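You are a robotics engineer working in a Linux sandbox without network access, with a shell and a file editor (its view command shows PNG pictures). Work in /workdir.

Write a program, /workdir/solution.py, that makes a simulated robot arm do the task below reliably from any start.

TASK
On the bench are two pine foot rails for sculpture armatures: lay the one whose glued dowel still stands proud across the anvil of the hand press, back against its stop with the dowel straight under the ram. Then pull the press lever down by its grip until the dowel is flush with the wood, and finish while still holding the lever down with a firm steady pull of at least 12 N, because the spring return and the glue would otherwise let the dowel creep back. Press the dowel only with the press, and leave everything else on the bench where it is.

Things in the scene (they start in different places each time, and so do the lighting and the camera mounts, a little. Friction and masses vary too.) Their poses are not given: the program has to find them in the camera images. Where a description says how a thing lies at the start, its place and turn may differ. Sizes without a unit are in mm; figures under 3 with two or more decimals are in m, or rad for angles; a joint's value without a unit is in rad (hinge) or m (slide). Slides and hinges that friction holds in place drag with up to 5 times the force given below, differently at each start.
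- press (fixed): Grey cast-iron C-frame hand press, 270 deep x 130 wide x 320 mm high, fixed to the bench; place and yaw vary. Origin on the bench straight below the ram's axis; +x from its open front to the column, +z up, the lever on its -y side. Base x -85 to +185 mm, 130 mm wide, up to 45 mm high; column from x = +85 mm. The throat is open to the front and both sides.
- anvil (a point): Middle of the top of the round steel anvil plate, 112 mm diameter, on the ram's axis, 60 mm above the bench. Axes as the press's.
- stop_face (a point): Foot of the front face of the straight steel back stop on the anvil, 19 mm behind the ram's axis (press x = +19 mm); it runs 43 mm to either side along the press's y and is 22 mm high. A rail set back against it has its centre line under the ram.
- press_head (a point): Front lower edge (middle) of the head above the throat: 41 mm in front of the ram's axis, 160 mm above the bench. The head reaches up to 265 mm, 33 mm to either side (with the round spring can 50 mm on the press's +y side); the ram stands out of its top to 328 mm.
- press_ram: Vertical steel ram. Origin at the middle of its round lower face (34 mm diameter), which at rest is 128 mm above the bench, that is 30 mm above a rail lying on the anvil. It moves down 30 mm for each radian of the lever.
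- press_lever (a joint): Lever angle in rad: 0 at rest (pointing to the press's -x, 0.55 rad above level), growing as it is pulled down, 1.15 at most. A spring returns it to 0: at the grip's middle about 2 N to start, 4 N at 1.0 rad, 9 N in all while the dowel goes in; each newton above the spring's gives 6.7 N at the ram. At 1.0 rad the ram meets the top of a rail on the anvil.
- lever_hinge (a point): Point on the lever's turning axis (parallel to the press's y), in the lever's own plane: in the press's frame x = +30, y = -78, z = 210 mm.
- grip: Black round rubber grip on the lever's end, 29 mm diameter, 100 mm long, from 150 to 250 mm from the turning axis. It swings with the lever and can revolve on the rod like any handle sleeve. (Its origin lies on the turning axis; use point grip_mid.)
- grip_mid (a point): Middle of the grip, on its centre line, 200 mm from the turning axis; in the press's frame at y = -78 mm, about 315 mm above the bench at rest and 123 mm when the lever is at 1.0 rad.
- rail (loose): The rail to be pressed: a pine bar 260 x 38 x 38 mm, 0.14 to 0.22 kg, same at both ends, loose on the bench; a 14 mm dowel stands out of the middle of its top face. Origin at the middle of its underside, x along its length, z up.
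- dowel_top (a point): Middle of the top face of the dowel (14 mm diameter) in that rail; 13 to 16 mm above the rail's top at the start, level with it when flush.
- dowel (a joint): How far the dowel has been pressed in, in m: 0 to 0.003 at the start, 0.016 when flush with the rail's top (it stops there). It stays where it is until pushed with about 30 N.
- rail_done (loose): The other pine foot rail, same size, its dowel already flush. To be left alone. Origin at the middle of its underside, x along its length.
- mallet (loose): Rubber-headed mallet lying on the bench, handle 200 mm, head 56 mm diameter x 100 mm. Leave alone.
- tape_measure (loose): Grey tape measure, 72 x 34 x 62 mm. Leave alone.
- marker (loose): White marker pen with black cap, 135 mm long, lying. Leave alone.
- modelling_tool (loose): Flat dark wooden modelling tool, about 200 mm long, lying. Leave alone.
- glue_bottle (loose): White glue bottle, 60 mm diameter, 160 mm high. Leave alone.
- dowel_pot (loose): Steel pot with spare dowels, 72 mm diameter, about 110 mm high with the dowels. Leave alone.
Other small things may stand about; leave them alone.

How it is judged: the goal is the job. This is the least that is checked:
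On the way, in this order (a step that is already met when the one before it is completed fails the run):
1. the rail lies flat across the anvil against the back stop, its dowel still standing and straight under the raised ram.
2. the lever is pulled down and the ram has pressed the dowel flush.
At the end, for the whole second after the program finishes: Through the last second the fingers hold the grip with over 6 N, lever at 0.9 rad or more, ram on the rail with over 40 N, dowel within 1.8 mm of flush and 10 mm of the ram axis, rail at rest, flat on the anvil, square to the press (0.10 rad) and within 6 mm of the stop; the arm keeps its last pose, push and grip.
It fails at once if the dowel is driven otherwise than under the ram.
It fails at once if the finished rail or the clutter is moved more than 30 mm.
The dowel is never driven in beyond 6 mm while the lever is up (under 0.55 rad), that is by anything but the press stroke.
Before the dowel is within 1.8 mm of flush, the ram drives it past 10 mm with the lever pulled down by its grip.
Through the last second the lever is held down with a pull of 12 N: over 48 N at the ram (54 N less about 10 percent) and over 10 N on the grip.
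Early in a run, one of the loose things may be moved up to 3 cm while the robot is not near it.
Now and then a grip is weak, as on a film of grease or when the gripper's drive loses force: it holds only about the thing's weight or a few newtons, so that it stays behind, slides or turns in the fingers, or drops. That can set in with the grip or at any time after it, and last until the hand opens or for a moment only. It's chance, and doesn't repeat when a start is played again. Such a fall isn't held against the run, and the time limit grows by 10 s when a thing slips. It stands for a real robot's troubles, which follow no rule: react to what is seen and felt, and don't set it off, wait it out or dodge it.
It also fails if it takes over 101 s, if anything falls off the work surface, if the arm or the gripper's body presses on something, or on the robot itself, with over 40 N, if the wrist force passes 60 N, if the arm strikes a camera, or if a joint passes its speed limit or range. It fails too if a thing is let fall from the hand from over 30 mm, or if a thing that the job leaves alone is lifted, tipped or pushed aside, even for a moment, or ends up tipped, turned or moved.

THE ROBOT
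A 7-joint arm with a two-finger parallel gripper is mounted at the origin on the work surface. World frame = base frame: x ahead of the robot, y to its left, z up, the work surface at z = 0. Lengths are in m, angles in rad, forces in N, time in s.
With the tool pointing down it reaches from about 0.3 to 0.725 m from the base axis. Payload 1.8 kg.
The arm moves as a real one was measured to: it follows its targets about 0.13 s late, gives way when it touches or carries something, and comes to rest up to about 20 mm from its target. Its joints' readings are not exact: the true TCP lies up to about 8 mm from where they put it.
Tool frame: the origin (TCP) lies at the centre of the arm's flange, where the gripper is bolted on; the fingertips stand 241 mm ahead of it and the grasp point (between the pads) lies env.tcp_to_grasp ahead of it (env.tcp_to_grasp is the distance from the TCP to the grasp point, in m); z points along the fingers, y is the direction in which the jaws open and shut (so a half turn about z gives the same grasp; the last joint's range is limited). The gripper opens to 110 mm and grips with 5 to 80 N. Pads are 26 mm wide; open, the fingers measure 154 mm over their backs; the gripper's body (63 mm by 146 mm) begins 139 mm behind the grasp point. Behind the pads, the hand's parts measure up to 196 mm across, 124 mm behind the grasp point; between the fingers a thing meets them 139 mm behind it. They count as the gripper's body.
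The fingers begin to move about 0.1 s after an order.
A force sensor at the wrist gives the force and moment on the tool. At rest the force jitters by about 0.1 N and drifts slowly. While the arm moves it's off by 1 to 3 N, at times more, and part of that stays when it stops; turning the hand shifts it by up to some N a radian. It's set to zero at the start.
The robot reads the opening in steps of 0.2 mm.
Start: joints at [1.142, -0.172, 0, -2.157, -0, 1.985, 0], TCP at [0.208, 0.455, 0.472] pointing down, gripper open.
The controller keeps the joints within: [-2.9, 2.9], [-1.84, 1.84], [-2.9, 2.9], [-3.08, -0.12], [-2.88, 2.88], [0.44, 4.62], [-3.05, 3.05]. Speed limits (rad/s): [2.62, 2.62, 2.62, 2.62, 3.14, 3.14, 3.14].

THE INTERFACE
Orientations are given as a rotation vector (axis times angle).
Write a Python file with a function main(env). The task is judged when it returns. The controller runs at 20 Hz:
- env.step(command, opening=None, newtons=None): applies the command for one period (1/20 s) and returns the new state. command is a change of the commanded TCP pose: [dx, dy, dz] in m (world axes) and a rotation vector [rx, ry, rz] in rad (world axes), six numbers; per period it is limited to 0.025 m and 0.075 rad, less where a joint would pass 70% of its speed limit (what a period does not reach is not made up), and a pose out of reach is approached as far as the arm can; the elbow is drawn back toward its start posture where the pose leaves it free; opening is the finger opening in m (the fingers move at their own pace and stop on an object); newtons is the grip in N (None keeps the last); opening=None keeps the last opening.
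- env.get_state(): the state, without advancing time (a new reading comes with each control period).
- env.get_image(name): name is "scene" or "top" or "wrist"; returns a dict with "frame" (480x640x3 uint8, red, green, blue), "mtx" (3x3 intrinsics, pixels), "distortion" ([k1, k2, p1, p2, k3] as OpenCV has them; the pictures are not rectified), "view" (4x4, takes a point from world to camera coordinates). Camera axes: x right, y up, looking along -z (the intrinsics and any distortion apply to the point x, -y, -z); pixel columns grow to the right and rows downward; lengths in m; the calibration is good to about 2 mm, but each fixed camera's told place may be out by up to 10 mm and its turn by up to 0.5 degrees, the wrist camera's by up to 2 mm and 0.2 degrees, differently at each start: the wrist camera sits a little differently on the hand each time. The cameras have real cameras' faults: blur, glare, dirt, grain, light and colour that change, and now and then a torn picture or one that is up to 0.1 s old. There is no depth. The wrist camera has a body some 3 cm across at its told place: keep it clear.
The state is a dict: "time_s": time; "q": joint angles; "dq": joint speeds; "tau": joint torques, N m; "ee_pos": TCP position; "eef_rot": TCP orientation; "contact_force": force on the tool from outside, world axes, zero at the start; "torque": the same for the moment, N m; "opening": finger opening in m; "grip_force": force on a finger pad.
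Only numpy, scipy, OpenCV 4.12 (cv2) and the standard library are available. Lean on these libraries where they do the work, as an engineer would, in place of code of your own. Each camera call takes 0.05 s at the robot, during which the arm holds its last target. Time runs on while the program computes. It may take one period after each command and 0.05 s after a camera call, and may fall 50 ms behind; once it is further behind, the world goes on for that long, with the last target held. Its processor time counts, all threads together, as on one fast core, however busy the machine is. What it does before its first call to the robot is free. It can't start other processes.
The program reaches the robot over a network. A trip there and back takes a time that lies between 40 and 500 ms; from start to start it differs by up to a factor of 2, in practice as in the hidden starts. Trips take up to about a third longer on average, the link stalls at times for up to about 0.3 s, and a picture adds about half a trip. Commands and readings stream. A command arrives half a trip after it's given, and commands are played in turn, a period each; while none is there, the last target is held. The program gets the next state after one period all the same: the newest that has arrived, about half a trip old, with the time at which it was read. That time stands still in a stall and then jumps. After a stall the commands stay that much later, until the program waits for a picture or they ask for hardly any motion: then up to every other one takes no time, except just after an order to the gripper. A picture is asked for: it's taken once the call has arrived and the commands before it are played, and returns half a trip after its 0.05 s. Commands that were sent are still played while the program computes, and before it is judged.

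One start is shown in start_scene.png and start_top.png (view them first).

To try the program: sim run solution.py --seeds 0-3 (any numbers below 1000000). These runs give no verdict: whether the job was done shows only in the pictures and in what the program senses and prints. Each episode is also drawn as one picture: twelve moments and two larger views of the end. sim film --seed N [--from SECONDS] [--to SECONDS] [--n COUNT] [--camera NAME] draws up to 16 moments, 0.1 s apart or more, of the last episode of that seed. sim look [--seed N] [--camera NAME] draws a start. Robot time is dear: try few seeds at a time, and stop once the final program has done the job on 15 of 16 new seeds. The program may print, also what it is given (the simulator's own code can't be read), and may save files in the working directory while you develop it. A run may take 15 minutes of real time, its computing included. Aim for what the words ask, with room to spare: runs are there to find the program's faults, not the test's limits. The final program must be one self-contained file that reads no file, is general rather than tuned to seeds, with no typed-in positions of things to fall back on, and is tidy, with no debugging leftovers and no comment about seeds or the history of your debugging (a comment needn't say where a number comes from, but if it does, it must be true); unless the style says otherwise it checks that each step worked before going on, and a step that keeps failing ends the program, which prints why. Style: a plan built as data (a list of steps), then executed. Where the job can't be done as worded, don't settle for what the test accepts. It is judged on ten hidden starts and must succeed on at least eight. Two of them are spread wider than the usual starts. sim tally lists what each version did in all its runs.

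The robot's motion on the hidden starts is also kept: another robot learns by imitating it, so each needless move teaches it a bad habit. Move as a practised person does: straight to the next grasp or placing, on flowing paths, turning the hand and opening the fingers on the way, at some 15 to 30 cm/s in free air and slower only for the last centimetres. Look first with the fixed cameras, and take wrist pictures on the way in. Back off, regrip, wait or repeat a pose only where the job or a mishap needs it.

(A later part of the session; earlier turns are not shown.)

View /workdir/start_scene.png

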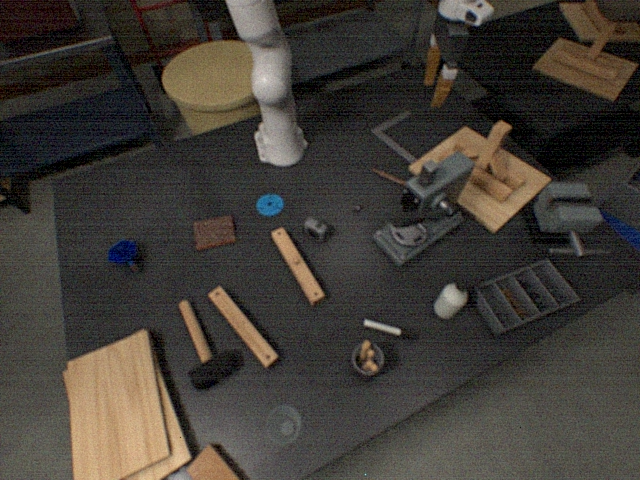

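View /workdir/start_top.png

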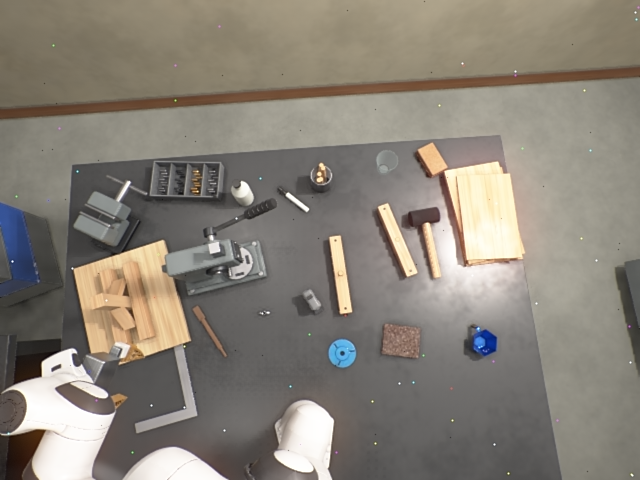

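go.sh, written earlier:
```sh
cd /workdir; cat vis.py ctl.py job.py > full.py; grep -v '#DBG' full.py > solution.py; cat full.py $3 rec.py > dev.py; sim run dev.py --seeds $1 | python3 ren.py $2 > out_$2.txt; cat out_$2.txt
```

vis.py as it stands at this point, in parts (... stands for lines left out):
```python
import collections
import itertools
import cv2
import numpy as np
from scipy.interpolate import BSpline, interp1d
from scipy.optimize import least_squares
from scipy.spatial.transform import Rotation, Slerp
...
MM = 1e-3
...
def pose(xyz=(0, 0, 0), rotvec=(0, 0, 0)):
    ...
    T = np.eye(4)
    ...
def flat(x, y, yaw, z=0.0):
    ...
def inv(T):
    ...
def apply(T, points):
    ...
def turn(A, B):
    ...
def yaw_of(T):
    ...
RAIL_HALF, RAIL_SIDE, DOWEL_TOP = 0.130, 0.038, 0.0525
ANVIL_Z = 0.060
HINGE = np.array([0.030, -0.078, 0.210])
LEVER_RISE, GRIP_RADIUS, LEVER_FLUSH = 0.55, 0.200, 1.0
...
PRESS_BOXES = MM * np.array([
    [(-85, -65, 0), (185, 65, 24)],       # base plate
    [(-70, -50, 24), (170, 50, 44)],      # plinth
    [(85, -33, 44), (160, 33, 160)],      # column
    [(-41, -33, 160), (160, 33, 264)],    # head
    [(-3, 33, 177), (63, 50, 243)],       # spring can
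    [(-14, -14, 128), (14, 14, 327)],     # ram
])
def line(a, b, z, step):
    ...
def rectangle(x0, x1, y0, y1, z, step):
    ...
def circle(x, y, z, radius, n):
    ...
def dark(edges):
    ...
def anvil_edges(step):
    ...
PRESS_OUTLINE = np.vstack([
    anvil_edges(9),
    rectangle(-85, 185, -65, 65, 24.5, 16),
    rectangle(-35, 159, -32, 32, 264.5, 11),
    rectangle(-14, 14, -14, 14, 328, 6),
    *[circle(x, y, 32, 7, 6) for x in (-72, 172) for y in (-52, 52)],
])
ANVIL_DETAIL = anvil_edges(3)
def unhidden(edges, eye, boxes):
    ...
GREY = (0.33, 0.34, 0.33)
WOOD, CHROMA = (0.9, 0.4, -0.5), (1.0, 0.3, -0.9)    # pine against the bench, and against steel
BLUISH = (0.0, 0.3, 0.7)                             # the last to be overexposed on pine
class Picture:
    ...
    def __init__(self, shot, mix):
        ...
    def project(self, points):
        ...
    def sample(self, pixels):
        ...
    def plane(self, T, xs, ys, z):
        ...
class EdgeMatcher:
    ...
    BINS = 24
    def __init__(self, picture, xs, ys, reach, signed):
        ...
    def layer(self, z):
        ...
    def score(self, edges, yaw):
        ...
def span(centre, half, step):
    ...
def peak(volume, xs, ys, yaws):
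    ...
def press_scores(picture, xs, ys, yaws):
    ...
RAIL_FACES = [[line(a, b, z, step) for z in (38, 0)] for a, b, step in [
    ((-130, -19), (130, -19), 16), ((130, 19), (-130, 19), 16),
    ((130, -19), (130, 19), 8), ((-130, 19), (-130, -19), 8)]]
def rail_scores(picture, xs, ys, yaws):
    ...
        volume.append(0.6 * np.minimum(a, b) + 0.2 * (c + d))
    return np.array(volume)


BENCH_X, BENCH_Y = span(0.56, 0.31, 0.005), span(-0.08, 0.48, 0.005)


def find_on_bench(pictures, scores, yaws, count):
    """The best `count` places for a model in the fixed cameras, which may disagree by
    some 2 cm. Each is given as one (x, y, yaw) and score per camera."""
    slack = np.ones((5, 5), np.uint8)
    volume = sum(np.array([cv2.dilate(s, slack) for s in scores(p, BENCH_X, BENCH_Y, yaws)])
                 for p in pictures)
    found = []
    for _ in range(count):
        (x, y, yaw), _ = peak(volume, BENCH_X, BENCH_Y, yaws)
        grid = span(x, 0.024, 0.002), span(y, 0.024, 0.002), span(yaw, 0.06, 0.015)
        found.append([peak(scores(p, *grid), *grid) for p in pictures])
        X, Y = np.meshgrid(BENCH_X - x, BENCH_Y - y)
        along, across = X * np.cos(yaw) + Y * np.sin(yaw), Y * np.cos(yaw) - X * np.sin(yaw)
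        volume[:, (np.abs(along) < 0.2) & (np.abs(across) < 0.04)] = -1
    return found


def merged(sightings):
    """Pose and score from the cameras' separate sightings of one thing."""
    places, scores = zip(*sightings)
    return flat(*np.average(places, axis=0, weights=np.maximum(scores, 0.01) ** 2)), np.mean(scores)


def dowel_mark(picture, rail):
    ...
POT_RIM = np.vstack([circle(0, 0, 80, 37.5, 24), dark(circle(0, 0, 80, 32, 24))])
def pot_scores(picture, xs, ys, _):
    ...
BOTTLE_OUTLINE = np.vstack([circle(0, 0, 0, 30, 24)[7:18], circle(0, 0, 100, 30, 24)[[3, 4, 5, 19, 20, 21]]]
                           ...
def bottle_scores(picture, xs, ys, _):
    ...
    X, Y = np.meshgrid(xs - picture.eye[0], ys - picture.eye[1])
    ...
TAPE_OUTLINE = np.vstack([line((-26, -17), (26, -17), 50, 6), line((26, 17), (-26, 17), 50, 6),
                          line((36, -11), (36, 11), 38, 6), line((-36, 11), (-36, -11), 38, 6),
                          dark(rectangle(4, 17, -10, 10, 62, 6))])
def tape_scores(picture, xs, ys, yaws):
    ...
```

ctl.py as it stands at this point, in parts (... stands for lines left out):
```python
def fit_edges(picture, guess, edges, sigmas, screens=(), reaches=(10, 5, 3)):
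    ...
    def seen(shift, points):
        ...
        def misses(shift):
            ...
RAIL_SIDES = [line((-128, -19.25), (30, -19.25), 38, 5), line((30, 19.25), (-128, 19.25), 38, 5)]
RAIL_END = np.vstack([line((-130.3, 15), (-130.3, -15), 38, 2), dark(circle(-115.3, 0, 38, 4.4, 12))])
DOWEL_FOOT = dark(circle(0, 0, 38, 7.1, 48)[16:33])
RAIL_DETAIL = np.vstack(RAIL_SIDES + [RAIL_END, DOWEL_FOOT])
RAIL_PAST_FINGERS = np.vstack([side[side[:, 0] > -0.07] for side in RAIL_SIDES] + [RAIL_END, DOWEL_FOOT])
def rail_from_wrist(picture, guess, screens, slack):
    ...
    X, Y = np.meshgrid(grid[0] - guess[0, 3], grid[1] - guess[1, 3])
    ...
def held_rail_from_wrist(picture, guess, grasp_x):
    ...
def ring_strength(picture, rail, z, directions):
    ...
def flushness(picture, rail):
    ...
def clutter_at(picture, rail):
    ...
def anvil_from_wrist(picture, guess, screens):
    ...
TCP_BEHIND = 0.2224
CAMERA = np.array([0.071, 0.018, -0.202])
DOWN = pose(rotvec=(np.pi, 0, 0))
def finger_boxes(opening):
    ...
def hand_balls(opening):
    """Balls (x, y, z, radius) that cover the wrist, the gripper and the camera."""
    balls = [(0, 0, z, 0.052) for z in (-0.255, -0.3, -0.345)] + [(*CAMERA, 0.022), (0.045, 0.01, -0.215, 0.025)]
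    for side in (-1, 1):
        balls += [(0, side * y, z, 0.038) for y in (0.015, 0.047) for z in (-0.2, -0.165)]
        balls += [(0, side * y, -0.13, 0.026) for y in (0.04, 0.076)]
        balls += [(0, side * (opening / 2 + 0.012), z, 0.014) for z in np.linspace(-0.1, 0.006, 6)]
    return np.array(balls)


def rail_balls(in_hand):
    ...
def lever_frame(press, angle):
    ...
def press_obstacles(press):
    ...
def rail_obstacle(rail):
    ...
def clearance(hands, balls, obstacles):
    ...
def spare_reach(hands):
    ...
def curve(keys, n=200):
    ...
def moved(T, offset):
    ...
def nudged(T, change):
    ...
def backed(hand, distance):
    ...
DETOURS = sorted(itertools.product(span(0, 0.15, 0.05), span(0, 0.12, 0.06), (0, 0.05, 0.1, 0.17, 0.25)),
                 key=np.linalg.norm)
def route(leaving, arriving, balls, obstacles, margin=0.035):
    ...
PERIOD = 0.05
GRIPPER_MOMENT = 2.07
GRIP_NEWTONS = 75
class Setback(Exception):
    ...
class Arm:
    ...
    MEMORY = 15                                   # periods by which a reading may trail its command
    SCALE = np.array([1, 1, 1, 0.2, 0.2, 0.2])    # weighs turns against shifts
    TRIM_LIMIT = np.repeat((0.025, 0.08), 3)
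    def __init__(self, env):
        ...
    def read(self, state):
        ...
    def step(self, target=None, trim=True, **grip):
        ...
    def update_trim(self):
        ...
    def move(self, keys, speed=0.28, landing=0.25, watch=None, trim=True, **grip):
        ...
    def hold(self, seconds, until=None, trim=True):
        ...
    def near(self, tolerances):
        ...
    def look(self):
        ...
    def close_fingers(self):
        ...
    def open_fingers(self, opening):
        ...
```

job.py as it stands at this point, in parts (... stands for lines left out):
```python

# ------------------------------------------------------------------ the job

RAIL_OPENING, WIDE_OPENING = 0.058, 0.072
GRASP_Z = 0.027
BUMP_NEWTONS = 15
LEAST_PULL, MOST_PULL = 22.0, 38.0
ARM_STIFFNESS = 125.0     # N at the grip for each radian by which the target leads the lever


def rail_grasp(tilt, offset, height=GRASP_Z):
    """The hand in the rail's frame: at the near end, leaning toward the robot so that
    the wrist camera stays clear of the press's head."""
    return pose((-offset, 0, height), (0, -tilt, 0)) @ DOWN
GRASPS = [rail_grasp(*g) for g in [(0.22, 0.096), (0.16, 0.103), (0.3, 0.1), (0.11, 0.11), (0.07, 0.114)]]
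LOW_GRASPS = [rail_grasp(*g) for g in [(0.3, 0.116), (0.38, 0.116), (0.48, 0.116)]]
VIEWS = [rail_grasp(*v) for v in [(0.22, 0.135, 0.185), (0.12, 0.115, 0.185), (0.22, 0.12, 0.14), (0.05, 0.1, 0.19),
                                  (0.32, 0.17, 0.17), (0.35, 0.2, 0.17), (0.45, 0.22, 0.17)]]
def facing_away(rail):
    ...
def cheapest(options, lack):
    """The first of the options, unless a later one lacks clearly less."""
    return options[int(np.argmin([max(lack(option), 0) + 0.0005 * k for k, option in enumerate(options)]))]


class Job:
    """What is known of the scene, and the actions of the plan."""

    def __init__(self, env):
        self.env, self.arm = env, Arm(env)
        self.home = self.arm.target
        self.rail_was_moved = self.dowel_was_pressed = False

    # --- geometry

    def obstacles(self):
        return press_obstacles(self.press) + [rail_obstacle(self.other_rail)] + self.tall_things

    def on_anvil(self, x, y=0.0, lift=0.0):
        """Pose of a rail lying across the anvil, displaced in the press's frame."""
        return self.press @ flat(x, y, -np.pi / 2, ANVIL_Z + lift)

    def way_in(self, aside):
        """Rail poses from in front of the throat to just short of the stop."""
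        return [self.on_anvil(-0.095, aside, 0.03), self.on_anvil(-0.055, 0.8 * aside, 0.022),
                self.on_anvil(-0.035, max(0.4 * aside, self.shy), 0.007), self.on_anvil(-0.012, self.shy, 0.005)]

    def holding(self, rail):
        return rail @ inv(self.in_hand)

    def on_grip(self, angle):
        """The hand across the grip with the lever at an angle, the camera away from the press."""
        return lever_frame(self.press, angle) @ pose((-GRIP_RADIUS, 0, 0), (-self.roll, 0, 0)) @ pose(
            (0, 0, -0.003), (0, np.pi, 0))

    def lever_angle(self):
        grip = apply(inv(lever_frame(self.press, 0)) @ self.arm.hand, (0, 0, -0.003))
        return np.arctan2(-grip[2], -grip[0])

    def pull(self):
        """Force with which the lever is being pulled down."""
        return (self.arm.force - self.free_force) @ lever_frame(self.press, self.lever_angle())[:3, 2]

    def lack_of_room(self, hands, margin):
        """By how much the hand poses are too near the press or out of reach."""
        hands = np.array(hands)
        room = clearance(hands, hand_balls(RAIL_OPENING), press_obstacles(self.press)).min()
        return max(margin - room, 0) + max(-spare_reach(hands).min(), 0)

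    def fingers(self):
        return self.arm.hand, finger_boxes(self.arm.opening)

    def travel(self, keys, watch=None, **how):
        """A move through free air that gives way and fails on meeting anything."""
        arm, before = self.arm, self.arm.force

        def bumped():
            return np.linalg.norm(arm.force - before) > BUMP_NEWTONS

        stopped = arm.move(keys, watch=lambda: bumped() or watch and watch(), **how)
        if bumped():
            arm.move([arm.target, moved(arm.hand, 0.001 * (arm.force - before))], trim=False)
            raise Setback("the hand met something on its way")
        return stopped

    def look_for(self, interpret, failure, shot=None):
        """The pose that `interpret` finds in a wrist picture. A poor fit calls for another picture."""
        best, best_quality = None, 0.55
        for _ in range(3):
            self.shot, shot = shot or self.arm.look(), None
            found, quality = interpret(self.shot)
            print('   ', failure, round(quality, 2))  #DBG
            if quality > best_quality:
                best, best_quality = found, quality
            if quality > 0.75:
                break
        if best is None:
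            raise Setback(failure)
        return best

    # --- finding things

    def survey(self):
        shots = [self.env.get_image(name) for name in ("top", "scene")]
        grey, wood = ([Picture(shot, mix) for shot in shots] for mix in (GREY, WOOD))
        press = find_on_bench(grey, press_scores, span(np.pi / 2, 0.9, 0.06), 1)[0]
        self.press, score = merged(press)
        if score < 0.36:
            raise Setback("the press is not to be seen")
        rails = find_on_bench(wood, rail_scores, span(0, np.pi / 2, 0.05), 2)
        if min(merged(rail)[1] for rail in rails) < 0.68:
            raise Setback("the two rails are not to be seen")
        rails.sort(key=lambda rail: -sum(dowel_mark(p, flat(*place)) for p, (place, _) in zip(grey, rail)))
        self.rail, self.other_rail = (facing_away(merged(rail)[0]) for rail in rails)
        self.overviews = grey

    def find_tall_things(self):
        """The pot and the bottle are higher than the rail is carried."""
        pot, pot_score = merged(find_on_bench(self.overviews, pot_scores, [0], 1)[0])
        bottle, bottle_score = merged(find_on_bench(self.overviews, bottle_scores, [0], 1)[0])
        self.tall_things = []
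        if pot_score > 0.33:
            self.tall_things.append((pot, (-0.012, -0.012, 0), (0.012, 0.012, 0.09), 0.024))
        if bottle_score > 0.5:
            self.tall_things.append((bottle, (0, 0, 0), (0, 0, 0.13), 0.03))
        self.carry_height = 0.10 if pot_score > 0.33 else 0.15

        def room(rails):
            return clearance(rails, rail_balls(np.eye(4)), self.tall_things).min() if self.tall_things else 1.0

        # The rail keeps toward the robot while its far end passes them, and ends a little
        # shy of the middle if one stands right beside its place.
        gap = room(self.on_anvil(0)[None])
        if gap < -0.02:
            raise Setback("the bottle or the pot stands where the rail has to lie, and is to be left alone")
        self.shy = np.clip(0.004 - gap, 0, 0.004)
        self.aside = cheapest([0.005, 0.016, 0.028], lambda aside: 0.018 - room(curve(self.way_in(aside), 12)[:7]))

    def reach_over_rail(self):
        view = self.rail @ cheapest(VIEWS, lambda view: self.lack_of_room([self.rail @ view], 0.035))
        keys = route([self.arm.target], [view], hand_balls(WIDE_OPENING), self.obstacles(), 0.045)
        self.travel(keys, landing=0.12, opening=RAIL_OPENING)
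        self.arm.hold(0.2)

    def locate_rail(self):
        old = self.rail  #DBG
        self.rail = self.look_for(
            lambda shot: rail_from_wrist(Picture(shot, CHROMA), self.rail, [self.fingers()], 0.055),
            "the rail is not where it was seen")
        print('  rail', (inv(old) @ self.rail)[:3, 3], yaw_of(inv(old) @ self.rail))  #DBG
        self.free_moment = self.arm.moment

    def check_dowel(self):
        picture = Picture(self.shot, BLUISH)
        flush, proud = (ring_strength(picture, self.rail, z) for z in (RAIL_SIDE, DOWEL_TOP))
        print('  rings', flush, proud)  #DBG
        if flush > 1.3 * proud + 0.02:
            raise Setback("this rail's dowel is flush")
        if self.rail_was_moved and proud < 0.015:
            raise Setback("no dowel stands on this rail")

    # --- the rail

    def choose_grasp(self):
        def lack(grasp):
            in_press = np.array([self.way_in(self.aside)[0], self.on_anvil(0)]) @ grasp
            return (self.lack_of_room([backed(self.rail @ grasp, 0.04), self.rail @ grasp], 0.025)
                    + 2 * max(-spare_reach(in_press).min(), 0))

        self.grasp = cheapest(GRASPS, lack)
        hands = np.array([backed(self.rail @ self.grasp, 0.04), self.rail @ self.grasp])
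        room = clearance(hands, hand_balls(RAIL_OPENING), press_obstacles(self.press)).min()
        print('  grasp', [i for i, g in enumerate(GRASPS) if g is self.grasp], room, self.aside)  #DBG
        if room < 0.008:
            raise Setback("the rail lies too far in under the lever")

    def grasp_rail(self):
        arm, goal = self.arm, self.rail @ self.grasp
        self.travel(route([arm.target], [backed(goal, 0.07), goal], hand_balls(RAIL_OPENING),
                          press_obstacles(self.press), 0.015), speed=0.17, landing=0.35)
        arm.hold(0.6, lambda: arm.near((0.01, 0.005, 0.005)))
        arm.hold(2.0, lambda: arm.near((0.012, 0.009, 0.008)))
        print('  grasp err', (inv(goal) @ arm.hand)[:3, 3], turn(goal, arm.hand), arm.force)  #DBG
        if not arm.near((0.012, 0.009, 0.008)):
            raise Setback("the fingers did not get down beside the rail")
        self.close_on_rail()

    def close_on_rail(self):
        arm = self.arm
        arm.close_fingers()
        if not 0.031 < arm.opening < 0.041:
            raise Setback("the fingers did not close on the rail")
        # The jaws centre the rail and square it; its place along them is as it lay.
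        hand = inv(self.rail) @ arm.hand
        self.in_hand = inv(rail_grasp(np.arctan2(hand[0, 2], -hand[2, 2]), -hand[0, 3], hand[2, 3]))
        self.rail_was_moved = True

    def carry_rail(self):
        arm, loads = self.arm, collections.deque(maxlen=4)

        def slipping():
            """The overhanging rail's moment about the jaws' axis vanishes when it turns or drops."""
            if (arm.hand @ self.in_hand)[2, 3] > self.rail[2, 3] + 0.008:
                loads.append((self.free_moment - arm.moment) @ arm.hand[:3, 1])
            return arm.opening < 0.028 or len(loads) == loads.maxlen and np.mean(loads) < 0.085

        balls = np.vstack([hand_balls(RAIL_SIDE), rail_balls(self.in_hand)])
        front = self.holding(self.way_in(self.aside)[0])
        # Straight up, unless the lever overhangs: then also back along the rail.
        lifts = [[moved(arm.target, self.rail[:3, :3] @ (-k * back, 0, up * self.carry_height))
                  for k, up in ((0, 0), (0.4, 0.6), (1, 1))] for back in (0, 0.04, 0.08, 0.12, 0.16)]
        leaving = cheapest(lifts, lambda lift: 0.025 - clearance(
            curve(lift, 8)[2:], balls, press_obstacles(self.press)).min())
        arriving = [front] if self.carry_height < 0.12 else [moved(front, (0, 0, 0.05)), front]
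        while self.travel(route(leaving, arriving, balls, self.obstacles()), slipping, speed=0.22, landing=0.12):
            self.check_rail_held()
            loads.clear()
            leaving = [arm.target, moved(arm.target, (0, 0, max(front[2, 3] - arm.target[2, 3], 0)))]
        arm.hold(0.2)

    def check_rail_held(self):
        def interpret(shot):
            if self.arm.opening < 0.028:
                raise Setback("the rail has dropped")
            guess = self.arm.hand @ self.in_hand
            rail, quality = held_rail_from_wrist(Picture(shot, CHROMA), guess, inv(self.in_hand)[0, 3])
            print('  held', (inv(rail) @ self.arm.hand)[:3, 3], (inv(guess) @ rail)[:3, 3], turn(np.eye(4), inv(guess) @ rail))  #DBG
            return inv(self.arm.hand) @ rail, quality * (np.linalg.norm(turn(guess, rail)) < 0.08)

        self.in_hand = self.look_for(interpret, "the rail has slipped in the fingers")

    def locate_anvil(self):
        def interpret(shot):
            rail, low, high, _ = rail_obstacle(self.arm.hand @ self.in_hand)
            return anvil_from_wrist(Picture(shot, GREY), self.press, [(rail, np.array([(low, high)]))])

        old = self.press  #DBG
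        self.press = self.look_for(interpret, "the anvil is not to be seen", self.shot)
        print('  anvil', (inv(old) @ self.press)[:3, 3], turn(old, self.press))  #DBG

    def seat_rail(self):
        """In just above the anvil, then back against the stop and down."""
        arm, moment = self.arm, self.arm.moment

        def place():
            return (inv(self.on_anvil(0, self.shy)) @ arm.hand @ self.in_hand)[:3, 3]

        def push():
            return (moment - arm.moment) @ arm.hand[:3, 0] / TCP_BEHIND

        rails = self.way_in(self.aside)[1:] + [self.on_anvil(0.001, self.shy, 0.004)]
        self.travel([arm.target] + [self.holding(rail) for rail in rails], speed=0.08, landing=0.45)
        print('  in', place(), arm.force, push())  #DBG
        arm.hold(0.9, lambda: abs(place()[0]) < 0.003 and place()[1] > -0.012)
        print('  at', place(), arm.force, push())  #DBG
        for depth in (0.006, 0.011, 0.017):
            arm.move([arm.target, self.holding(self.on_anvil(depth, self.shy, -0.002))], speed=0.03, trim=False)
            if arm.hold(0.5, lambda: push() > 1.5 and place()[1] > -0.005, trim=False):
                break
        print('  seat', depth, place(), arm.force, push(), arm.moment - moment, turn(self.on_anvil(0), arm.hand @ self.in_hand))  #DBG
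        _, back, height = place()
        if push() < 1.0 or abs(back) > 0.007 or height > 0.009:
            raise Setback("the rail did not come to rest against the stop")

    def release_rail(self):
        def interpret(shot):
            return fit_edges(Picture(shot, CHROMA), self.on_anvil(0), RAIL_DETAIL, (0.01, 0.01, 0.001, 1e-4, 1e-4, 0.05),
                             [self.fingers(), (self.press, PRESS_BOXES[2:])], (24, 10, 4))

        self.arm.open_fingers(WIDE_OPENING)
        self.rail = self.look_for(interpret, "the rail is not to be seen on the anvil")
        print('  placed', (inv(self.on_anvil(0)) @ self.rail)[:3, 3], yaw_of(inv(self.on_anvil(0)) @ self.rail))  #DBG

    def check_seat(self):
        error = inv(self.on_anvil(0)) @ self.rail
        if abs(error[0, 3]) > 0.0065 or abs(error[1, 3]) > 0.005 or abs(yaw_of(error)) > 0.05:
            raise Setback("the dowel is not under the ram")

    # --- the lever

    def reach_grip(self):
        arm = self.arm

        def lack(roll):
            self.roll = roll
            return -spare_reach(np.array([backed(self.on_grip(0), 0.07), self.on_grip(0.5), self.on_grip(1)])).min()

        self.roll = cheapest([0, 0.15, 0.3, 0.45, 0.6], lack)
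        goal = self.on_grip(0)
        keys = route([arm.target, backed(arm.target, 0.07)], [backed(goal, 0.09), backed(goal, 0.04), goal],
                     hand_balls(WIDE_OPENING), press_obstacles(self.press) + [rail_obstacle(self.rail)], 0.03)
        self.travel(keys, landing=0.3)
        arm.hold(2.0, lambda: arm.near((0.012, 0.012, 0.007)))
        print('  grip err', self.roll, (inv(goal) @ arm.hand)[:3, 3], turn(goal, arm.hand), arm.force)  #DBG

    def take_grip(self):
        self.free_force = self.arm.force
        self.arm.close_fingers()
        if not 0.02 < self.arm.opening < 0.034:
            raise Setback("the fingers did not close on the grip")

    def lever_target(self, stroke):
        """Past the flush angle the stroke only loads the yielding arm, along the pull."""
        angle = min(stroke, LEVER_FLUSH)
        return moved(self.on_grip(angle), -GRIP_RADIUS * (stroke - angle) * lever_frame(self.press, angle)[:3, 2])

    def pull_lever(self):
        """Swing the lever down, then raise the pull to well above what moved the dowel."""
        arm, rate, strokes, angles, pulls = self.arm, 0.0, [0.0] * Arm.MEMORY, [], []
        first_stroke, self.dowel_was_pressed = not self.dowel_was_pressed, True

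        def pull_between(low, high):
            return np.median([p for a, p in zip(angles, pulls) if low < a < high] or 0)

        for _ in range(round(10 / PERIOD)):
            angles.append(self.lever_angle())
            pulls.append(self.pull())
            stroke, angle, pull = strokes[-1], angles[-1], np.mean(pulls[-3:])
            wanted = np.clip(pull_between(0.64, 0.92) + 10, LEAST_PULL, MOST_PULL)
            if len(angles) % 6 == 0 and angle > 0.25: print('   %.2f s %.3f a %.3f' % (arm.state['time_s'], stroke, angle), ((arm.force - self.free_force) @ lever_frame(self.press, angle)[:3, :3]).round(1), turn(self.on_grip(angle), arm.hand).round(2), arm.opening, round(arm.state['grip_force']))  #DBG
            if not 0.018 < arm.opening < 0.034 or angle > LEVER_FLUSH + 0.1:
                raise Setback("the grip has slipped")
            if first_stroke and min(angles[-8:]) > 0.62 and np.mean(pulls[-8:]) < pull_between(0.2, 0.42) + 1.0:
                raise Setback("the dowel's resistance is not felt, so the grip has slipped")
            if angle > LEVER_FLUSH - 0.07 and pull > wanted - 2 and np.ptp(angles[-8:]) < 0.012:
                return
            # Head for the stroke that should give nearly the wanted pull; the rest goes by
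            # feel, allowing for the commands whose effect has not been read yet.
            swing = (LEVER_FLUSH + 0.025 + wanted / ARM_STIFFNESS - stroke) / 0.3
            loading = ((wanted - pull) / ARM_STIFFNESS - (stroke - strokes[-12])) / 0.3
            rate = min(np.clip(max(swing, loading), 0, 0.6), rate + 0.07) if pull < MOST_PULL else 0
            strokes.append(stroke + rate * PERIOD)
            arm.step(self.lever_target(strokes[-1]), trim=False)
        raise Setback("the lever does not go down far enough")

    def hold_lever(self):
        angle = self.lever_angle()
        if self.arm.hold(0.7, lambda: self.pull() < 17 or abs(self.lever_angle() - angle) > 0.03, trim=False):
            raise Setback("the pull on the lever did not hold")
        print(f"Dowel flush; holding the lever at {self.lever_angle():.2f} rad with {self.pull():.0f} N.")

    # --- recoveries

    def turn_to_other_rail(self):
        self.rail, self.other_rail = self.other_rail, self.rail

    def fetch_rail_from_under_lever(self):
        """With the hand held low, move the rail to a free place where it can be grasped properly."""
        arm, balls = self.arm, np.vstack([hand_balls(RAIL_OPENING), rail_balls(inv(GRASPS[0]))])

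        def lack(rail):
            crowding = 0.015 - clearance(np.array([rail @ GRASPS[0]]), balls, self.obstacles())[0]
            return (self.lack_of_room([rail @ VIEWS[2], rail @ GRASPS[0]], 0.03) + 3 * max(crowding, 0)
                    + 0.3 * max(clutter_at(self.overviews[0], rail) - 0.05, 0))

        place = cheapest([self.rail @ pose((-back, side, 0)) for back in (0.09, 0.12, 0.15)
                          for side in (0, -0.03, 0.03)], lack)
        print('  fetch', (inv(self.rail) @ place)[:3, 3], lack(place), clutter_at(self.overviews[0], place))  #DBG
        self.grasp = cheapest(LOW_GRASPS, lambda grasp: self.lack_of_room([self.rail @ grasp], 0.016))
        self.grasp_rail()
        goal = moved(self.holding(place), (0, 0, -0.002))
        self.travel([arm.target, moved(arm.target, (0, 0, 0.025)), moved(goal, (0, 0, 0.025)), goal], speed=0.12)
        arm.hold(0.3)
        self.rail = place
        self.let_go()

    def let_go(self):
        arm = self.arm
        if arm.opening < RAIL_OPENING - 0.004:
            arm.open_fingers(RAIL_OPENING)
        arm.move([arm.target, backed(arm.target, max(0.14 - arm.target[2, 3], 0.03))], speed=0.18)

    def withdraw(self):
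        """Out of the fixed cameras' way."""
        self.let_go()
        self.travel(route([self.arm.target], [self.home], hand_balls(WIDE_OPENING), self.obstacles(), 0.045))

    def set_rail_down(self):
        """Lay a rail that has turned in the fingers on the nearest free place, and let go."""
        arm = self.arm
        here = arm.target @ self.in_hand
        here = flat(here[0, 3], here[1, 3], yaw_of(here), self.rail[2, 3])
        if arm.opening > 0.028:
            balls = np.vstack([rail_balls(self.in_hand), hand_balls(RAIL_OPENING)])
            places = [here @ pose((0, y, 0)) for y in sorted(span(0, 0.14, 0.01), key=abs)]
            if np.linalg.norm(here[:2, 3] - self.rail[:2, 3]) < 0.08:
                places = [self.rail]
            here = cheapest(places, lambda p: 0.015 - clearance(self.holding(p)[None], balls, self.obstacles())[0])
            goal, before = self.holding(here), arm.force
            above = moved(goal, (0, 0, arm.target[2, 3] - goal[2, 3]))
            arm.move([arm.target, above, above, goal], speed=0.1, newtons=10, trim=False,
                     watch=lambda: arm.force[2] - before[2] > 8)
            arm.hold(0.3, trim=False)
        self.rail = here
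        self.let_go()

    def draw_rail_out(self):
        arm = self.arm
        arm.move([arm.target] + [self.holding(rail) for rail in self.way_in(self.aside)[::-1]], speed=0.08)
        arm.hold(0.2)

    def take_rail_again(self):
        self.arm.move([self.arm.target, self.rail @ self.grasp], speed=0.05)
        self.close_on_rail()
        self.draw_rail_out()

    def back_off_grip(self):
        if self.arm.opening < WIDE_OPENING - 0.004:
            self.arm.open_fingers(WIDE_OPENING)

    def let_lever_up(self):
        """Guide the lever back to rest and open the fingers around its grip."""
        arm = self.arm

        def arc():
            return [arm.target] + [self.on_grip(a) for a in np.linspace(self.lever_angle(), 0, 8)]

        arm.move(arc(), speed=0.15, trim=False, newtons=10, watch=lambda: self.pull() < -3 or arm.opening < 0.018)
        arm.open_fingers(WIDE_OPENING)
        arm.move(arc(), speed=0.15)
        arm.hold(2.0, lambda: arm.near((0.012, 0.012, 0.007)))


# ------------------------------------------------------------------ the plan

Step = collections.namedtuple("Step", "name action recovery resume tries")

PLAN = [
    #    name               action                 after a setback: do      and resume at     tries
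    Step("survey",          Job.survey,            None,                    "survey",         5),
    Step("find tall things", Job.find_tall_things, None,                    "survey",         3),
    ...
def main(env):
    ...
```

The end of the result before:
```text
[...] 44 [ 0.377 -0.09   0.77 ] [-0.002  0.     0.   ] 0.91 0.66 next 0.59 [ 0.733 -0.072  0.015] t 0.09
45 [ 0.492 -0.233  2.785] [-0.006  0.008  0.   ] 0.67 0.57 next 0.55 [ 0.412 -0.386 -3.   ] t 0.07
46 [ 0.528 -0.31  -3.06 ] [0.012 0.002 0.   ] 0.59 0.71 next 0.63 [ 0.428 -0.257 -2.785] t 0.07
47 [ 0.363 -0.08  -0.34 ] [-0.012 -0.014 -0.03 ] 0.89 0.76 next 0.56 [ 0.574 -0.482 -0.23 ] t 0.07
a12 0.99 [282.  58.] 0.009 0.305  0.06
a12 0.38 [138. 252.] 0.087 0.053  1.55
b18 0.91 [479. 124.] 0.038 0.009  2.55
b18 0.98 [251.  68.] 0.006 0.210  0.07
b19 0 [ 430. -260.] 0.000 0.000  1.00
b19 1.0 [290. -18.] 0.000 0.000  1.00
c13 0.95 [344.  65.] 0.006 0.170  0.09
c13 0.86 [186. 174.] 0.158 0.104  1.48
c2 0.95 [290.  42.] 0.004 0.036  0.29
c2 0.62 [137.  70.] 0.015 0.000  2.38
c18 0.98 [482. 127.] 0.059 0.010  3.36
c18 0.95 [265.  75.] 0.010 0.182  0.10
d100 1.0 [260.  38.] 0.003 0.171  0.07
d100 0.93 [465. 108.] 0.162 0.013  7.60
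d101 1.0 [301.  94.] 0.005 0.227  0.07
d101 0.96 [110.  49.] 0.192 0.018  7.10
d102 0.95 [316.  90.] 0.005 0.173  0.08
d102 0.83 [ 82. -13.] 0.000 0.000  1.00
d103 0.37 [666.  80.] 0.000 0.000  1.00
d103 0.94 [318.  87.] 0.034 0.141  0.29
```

```bash
cd /workdir; python3 - <<'E'
v=open('vis.py').read()
a=v.index("def find_on_bench"); b=v.index("def merged")
v=v[:a]+'''def find_on_bench(pictures, scores, yaws, count=1, taken=()):
    """The best `count` places for a model in the fixed cameras, which may disagree by some
    2 cm; each as an (x, y, yaw) and a score per camera. `taken` lists (pose, half length,
    half width) of patches to leave out."""
    slack = np.ones((5, 5), np.uint8)
    volume = sum(np.array([cv2.dilate(s, slack) for s in scores(p, BENCH_X, BENCH_Y, yaws)])
                 for p in pictures)
    cells = np.dstack(np.meshgrid(BENCH_X, BENCH_Y, 0))
    found, taken = [], list(taken)
    for _ in range(count):
        for frame, *halves in taken:
            volume[:, (np.abs(apply(inv(frame), cells)[..., :2]) < halves).all(2)] = -1
        (x, y, yaw), _ = peak(volume, BENCH_X, BENCH_Y, yaws)
        grid = span(x, 0.024, 0.002), span(y, 0.024, 0.002), span(yaw, 0.06, 0.015)
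        found.append([peak(scores(p, *grid), *grid) for p in pictures])
        taken = [(flat(x, y, yaw), 0.2, 0.04)]
    return found


'''+v[b:]
open('vis.py','w').write(v)
c=open('ctl.py').read()
c=c.replace('''        balls += [(0, side * (opening / 2 + 0.012), z, 0.014) for z in np.linspace(-0.1, 0.006, 6)]
    return np.array(balls)
''','''        balls += [(0, side * (opening / 2 + r - 0.002), z, r)
                  for z, r in zip(np.linspace(-0.1, 0.006, 6), (0.022, 0.021, 0.019, 0.016, 0.014, 0.013))]
    return np.array(balls)


def finger_backs(opening):
    """Points (balls of no size) on the backs of the fingers, which thicken from their tips."""
    profile = [(0, 3), (10, 8), (20, 12), (30, 17), (40, 21), (50, 25), (60, 28), (80, 38)]
    return np.array([(x, side * (opening / 2 + thickness * MM), 0.0186 - up * MM, 0)
                     for up, thickness in profile for x in (-0.013, 0, 0.013) for side in (-1, 1)])
''')
open('ctl.py','w').write(c)

j=open('job.py').read()
j=j.replace("        return press_obstacles(self.press) + [rail_obstacle(self.other_rail)] + self.tall_things","""        return press_obstacles(self.press) + self.neighbours() + self.tall_things

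    def neighbours(self):
        \"\"\"What may stand right beside the rail's near end.\"\"\"
        return [rail_obstacle(self.other_rail)] + self.tape""")
j=j.replace("span(np.pi / 2, 0.9, 0.06), 1)[0]","span(np.pi / 2, 0.9, 0.06))[0]").replace("[0], 1)[0]","[0])[0]")
j=j.replace('''    def find_tall_things(self):
        """The pot and the bottle are higher than the rail is carried."""
''','''    def find_clutter(self):
        """The tape may stand beside the fingers; the pot and the bottle are higher than the
        rail is carried."""
        taken = [(self.rail, 0.15, 0.04), (self.other_rail, 0.15, 0.04), (self.press @ pose((0.05, 0, 0)), 0.15, 0.08)]
        tape, tape_score = merged(find_on_bench(self.overviews, tape_scores, span(0, 3.05, 0.2), 1, taken)[0])
        self.tape = [(tape, (-0.036, -0.017, 0), (0.036, 0.017, 0.058), 0.006)] if tape_score > 0.5 else []
        print('  tape', tape[:2, 3], tape_score)  #DBG
''')
j=j.replace('Step("find tall things", Job.find_tall_things, None, ','Step("find clutter",    Job.find_clutter,      None, ')
a=j.index("    def check_dowel"); b=j.index("    # --- the rail")
j=j[:a]+'''    def check_dowel(self):
        self.flushness = flushness(Picture(self.shot, BLUISH), self.rail)
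        print('  flushness', self.flushness)  #DBG
        if self.rail_was_moved and self.flushness > 0.9:
            raise Setback("no dowel stands on this rail")
        if self.flushness > max(1.1, self.other_flushness):
            raise Setback("this rail's dowel is flush")

'''+j[b:]
j=j.replace("        self.rail, self.other_rail = self.other_rail, self.rail\n","        self.rail, self.other_rail = self.other_rail, self.rail\n        self.other_flushness = self.flushness\n")
j=j.replace("        self.overviews = grey\n","        self.overviews, self.other_flushness = grey, 0.0\n")
j=j.replace("        self.free_moment = self.arm.moment\n","""        self.free_moment = self.arm.moment
        if clearance(np.array([self.rail @ GRASPS[0]]), finger_backs(RAIL_OPENING),
                     [rail_obstacle(self.other_rail)])[0] < 0.04:
            other, quality = rail_from_wrist(Picture(self.shot, CHROMA), self.other_rail, [self.fingers()], 0.026)
            print('  other', quality, (inv(self.other_rail) @ other)[:3, 3])  #DBG
            if quality > 0.7 and abs((inv(self.rail) @ other)[1, 3]) > RAIL_SIDE:
                self.other_rail = other
""")
a=j.index("    def grasp_rail"); b=j.index("    def close_on_rail")
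j=j[:a]+'''    def grasp_rail(self):
        arm = self.arm

        def placed(option):
            """Hand pose and opening for given gaps between the rail and its left and right finger."""
            higher, left, right = option
            return self.rail @ moved(self.grasp, (0, (left - right) / 2, higher)), RAIL_SIDE + left + right

        def crowding(option):
            hand, opening = placed(option)
            return 0.008 - clearance(hand[None], finger_backs(opening), self.neighbours())[0]

        gaps = [(0.01, 0.01), (0.005, 0.01), (0.01, 0.005), (0.005, 0.005)]
        option = cheapest([(higher, *gap) for gap in gaps for higher in (0, 0.004)], crowding)
        goal, opening = placed(option)
        print('  fingers', option, 0.008 - crowding(option))  #DBG
        tight = min(option[1:]) < 0.01
        above = backed(goal, 0.042)
        keys = route([arm.target], [backed(goal, 0.08), above if tight else goal], hand_balls(opening),
                     press_obstacles(self.press), 0.015)
        self.travel(keys, speed=0.17, landing=0.35, opening=opening)
        if tight:
            arm.hold(2.0, lambda: arm.near((0.008, 0.0015, 0.008)))
            print('  above', (inv(above) @ arm.hand)[:3, 3])  #DBG
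            self.travel([arm.target, goal], speed=0.05)
        arm.hold(0.6, lambda: arm.near((0.01, 0.005, 0.005)))
        arm.hold(2.0, lambda: arm.near((0.012, 0.009, 0.008)))
        print('  grasp err', (inv(goal) @ arm.hand)[:3, 3], turn(goal, arm.hand), arm.force)  #DBG
        if not arm.near((0.012, 0.009, 0.008)):
            raise Setback("the fingers did not get down beside the rail")
        self.close_on_rail()

'''+j[b:]
j=j.replace("""            return inv(self.arm.hand) @ rail, quality * (np.linalg.norm(turn(guess, rail)) < 0.08)

        self.in_hand = self.look_for(interpret, "the rail has slipped in the fingers")
""","""            return inv(self.arm.hand) @ rail, quality

        # A small droop is made up for by leaning the hand further.
        in_hand = self.look_for(interpret, "the rail has slipped in the fingers")
        droop = turn(inv(in_hand), self.grasp)[1]
        hands = np.array([self.way_in(self.aside)[0], self.on_anvil(0)]) @ inv(in_hand)
        if not -0.07 < droop < 0.15 or droop > 0.05 and spare_reach(hands).min() < -0.008:
            raise Setback("the rail has turned in the fingers")
        self.in_hand = in_hand
""")
a=j.index("        rails = self.way_in(self.aside)[1:]"); b=j.index("        _, back, height = place()")
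j=j[:a]+'''        rails = self.way_in(self.aside)[1:] + [self.on_anvil(0.002, self.shy, 0.004)]
        self.travel([arm.target] + [self.holding(rail) for rail in rails], speed=0.08, landing=0.45)
        arm.hold(0.8, lambda: abs(place()[0]) < 0.0035)
        print('  at', place(), arm.force, push())  #DBG
        arm.move([arm.target] + [self.holding(self.on_anvil(x, self.shy, -0.002)) for x in (0.004, 0.006, 0.022)],
                 speed=0.015, trim=False, watch=lambda: push() > 1.0 and place()[1] > -0.005)
        arm.hold(0.6, lambda: push() > 1.5, trim=False)
        print('  seat', place(), arm.force, push(), arm.moment - moment, turn(self.on_anvil(0), arm.hand @ self.in_hand))  #DBG
'''+j[b:]
j=j.replace("swing = (LEVER_FLUSH + 0.025 + wanted / ARM_STIFFNESS - stroke) / 0.3","swing = (LEVER_FLUSH + 0.04 + wanted / ARM_STIFFNESS - stroke) / 0.25").replace("ARM_STIFFNESS = 125.0","ARM_STIFFNESS = 120.0")
j=j.replace("            if (arm.hand @ self.in_hand)[2, 3] > self.rail[2, 3] + 0.008:\n                loads.append((self.free_moment - arm.moment) @ arm.hand[:3, 1])\n","            if (arm.hand @ self.in_hand)[2, 3] > self.rail[2, 3] + 0.008:\n                loads.append((self.free_moment - arm.moment) @ arm.hand[:3, 1])\n                if len(loads) == loads.maxlen: self.minload = min(getattr(self, 'minload', 9), np.mean(loads))  #DBG\n")
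j=j.replace("        arm.hold(0.2)\n\n    def check_rail_held","        arm.hold(0.2)\n        print('  minload', self.minload)  #DBG\n\n    def check_rail_held")
j=j.replace("if len(angles) % 6 == 0 and angle > 0.25:","if len(angles) % 6 == 0 and angle > 0.25 and not first_stroke:")
j=j.replace("            if angle > LEVER_FLUSH - 0.07 and pull > wanted - 2 and np.ptp(angles[-8:]) < 0.012:\n","            if angle > LEVER_FLUSH - 0.07 and pull > wanted - 2 and np.ptp(angles[-8:]) < 0.012:\n                print('  pulls', pull_between(0.2, 0.42), pull_between(0.64, 0.92), stroke)  #DBG\n")
open('job.py','w').write(j)
E
bash go.sh 18-19 e; sim tally | tail -2;  bash go.sh 30 e; bash go.sh 101 e; sim tally | tail -2
```

```text
seed 18: ran (30.77 s, 0.69 s of it while the program computed)
  peaks (forces smoothed over 0.04 s; joint_speed as a share of its limit): {'wrist_N': 24.99, 'joint_speed': 0.68}
  printed:
    0.0 survey
    0.0 find clutter
      tape [ 0.3455 -0.11  ] 0.6271528899669647
    0.0 reach rail
    5.3 locate rail
        the rail is not where it was seen 1.0
      rail [-0.0007  0.0233  0.0023] -0.002665541153046268
    5.8 check dowel
      flushness 1.0
    5.8 choose grasp
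      grasp [1] -0.026915551471982525 0.005
    Setback at 'choose grasp': the rail lies too far in under the lever.
      fetch [-0.09  0.    0.  ] 0.0 0.009154014
      fingers (0, 0.01, 0.01) 0.08161024219045801
      grasp err [ 0.0005  0.0043 -0.0043] [-0.0179  0.0157  0.0032] [ 1.8379  0.0827 -0.071 ]
    11.4 reach rail
    12.4 locate rail
        the rail is not where it was seen 0.99
      rail [-0.0046  0.005  -0.0011] 0.03302178937842799
    12.8 check dowel
      flushness 0.15408209
    12.8 choose grasp
      grasp [1] 0.04121927371613356 0.005
    12.8 grasp rail
      fingers (0, 0.01, 0.01) 0.04646363052795655
      grasp err [ 0.0004 -0.0014 -0.0037] [0.0014 0.0006 0.0006] [0.9564 0.8976 0.154 ]
    15.1 carry rail
      minload 0.1004795637944163
    17.0 check hold
      held [-0.1025  0.0006  0.0268] [-0.0007 -0.0008 -0.0001] [-0.      0.0076 -0.0021]
        the rail has slipped in the fingers 0.99
    17.5 locate anvil
        the anvil is not to be seen 1.0
      anvil [-0.0019 -0.0008  0.0044] [ 0.     -0.      0.0062]
    17.5 seat rail
      at [-0.0035 -0.0157  0.0044] [ 2.1803  0.5345 -2.1268] -0.14975629407817873
      seat [ 0.0006  0.001  -0.0012] [ 1.0372 -0.3675 -1.9214] 1.5827931441782475 [-0.3114  0.1063 -0.181 ] [-0.0007  0.002  -0.0009]
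    20.7 release rail
        the rail is not to be seen on the anvil 0.99
      placed [ 0.0001  0.0005 -0.0028] -0.013899580281764344
    21.5 check seat
    21.5 reach grip
      grip err 0 [-0.0088 -0.0021 -0.0069] [ 0.0349  0.0173 -0.0074] [ 2.3968 -1.8403  0.103 ]
    25.1 take grip
    25.7 pull lever
      pulls 3.6528846730924953 5.990487485501495 1.2194677436531738
    28.5 hold lever
    Dowel flush; holding the lever at 1.01 rad with 23 N.
seed 19: ran (24.92 s, 0.56 s of it while the program computed)
  peaks (forces smoothed over 0.04 s; joint_speed as a share of its limit): {'wrist_N': 26.14, 'joint_speed': 0.51}
  printed:
    0.0 survey
    0.0 find clutter
      tape [ 0.3705 -0.0752] 0.6548778712749481
    0.0 reach rail
    4.9 locate rail
        the rail is not where it was seen 0.99
      rail [0.021  0.0112 0.003 ] -0.01648802441948711
    5.5 check dowel
      flushness 0.15128046
    5.5 choose grasp
      grasp [0] 0.2479087826506824 0.016
    5.5 grasp rail
      fingers (0.004, 0.005, 0.01) -0.0019304925980521536
      above [-0.0078  0.0004 -0.0072]
      grasp err [-0.003   0.0012 -0.0041] [-0.0017  0.0121 -0.0004] [ 0.3426 -0.8583  0.256 ]
    9.0 carry rail
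      minload 0.2622622970040913
    11.4 check hold
      held [-0.0976 -0.0006  0.0353] [ 0.0011  0.0018 -0.0025] [-0.      0.0065  0.0119]
        the rail has slipped in the fingers 1.0
    11.8 locate anvil
        the anvil is not to be seen 0.95
      anvil [-0.0028 -0.0071  0.0025] [-0.     -0.     -0.0085]
    11.8 seat rail
      at [-0.0005 -0.0206  0.0035] [ 0.3627 -0.4442 -2.0523] 0.035506975607822885
      seat [ 0.0019 -0.0016 -0.0004] [-0.7    -1.2036  1.5973] 1.5147037712215479 [-0.3522 -0.1038 -0.1209] [-0.0024 -0.0018 -0.0017]
    14.3 release rail
        the rail is not to be seen on the anvil 1.0
      placed [ 0.0022 -0.0004 -0.0015] -0.007349458604231843
    15.2 check seat
    15.2 reach grip
      grip err 0.15 [-0.0061 -0.0112 -0.0046] [-0.0021  0.0169 -0.0071] [ 0.1878 -0.3252 -0.7881]
    18.8 take grip
    19.5 pull lever
      pulls 3.8068205524972636 6.559440716121164 1.2213541514170916
    22.5 hold lever
    Dowel flush; holding the lever at 1.01 rad with 25 N.
seed 18 drawn, picture: /workdir/pics/film_61_18.png
seed 19 drawn, picture: /workdir/pics/film_61_19.png
2 run
version 8, dev.py: 2 runs, on seeds 18-19; peak wrist force 26 N, highest fall 0 mm, largest shift of a thing to be left alone 5 mm
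The program as it stands hasn't run.
seed 30: ran (24.3 s, 0.57 s of it while the program computed)
  peaks (forces smoothed over 0.04 s; joint_speed as a share of its limit): {'wrist_N': 22.1, 'joint_speed': 0.44}
  printed:
    0.0 survey
    0.0 find clutter
      tape [ 0.3554 -0.0496] 0.8468513190746307
    0.0 reach rail
    5.0 locate rail
        the rail is not where it was seen 1.0
      rail [0.0247 0.0103 0.0025] -0.009580276902361073
      other 1.0 [ 0.0079 -0.0031 -0.0002]
    5.6 check dowel
      flushness 0.089212425
    5.6 choose grasp
      grasp [0] 0.1379715198460753 0.005
    5.6 grasp rail
      fingers (0, 0.01, 0.01) 0.016966524109000847
      grasp err [ 0.0004 -0.0003 -0.0044] [-0.0035  0.0066  0.0031] [0.803  0.349  0.5041]
    8.0 carry rail
      minload 0.3248337275078127
    10.0 check hold
      held [-0.096   0.0003  0.0305] [ 0.0002  0.0017 -0.0018] [-0.     -0.0007  0.0202]
        the rail has slipped in the fingers 0.97
    10.4 locate anvil
        the anvil is not to be seen 0.89
      anvil [ 0.0031 -0.0102  0.0016] [-0.     -0.     -0.0099]
    10.4 seat rail
      at [-0.0034 -0.0016  0.004 ] [ 0.4776 -0.0825 -2.3352] -0.21605460700398463
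      seat [-0.0006  0.0002  0.0005] [ 0.9499 -1.2792 -2.0068] 1.5105860905377948 [-0.3137 -0.0089 -0.1362] [-0.0033 -0.0017 -0.0029]
    13.6 release rail
        the rail is not to be seen on the anvil 1.0
      placed [-0.0004  0.0002 -0.0011] -0.005387986698352382
    14.3 check seat
    14.3 reach grip
      grip err 0 [ 0.0016 -0.0058 -0.0052] [0.0049 0.0143 0.0012] [ 0.8462 -1.3198 -0.2413]
    17.8 take grip
    18.4 pull lever
      pulls 1.526360215566196 6.93552764394547 1.2470700529890222
    22.0 hold lever
    Dowel flush; holding the lever at 1.04 rad with 21 N.
seed 30 drawn, picture: /workdir/pics/film_62_30.png
1 run
seed 101: ran (23.73 s, 0.6 s of it while the program computed)
  peaks (forces smoothed over 0.04 s; joint_speed as a share of its limit): {'wrist_N': 23.75, 'joint_speed': 0.49}
  printed:
    0.0 survey
    0.0 find clutter
      tape [ 0.3803 -0.0342] 0.8311626613140106
    0.0 reach rail
    5.3 locate rail
        the rail is not where it was seen 1.0
      rail [-0.0218  0.0004  0.0041] -0.011989587377734786
    5.7 check dowel
      flushness 0.06462341
    5.7 choose grasp
      grasp [0] 0.3105546091439491 0.005
    5.7 grasp rail
      fingers (0, 0.01, 0.01) 0.08549993940126749
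      grasp err [ 0.0003 -0.0034 -0.004 ] [-0.0014  0.0043  0.0042] [ 1.6334  0.0461 -0.418 ]
    8.0 carry rail
      minload 0.2439948680206015
    10.7 check hold
      held [-0.0974  0.0005  0.031 ] [ 0.0006  0.0009 -0.0022] [-0.      0.0069  0.014 ]
        the rail has slipped in the fingers 1.0
    11.2 locate anvil
        the anvil is not to be seen 0.98
      anvil [ 0.0044 -0.0033  0.0041] [ 0.     -0.     -0.0054]
    11.2 seat rail
      at [-0.0015 -0.0112  0.0042] [ 1.6162 -0.2915 -2.0573] -0.25202384099331004
      seat [-0.0005  0.0003 -0.0013] [ 0.8263 -1.4049 -0.3583] 1.880066602806588 [-0.3787 -0.0267 -0.2184] [-0.0018  0.0011 -0.0042]
    13.8 release rail
        the rail is not to be seen on the anvil 1.0
      placed [-0.0005  0.0004 -0.0017] -0.006434557725690579
    14.5 check seat
    14.5 reach grip
      grip err 0 [ 0.0005 -0.0116  0.0013] [-0.0153  0.0085  0.0037] [ 1.7487 -2.1349  0.3896]
    18.2 take grip
    18.7 pull lever
      pulls 2.456107112386191 5.368488791474655 1.2185013462331338
    21.5 hold lever
    Dowel flush; holding the lever at 1.01 rad with 23 N.
seed 101 drawn, picture: /workdir/pics/film_63_101.png
1 run
version 8, dev.py: 4 runs, on seeds 18-19,30,101; peak wrist force 26 N, highest fall 0 mm, largest shift of a thing to be left alone 5 mm
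The program as it stands hasn't run.
```

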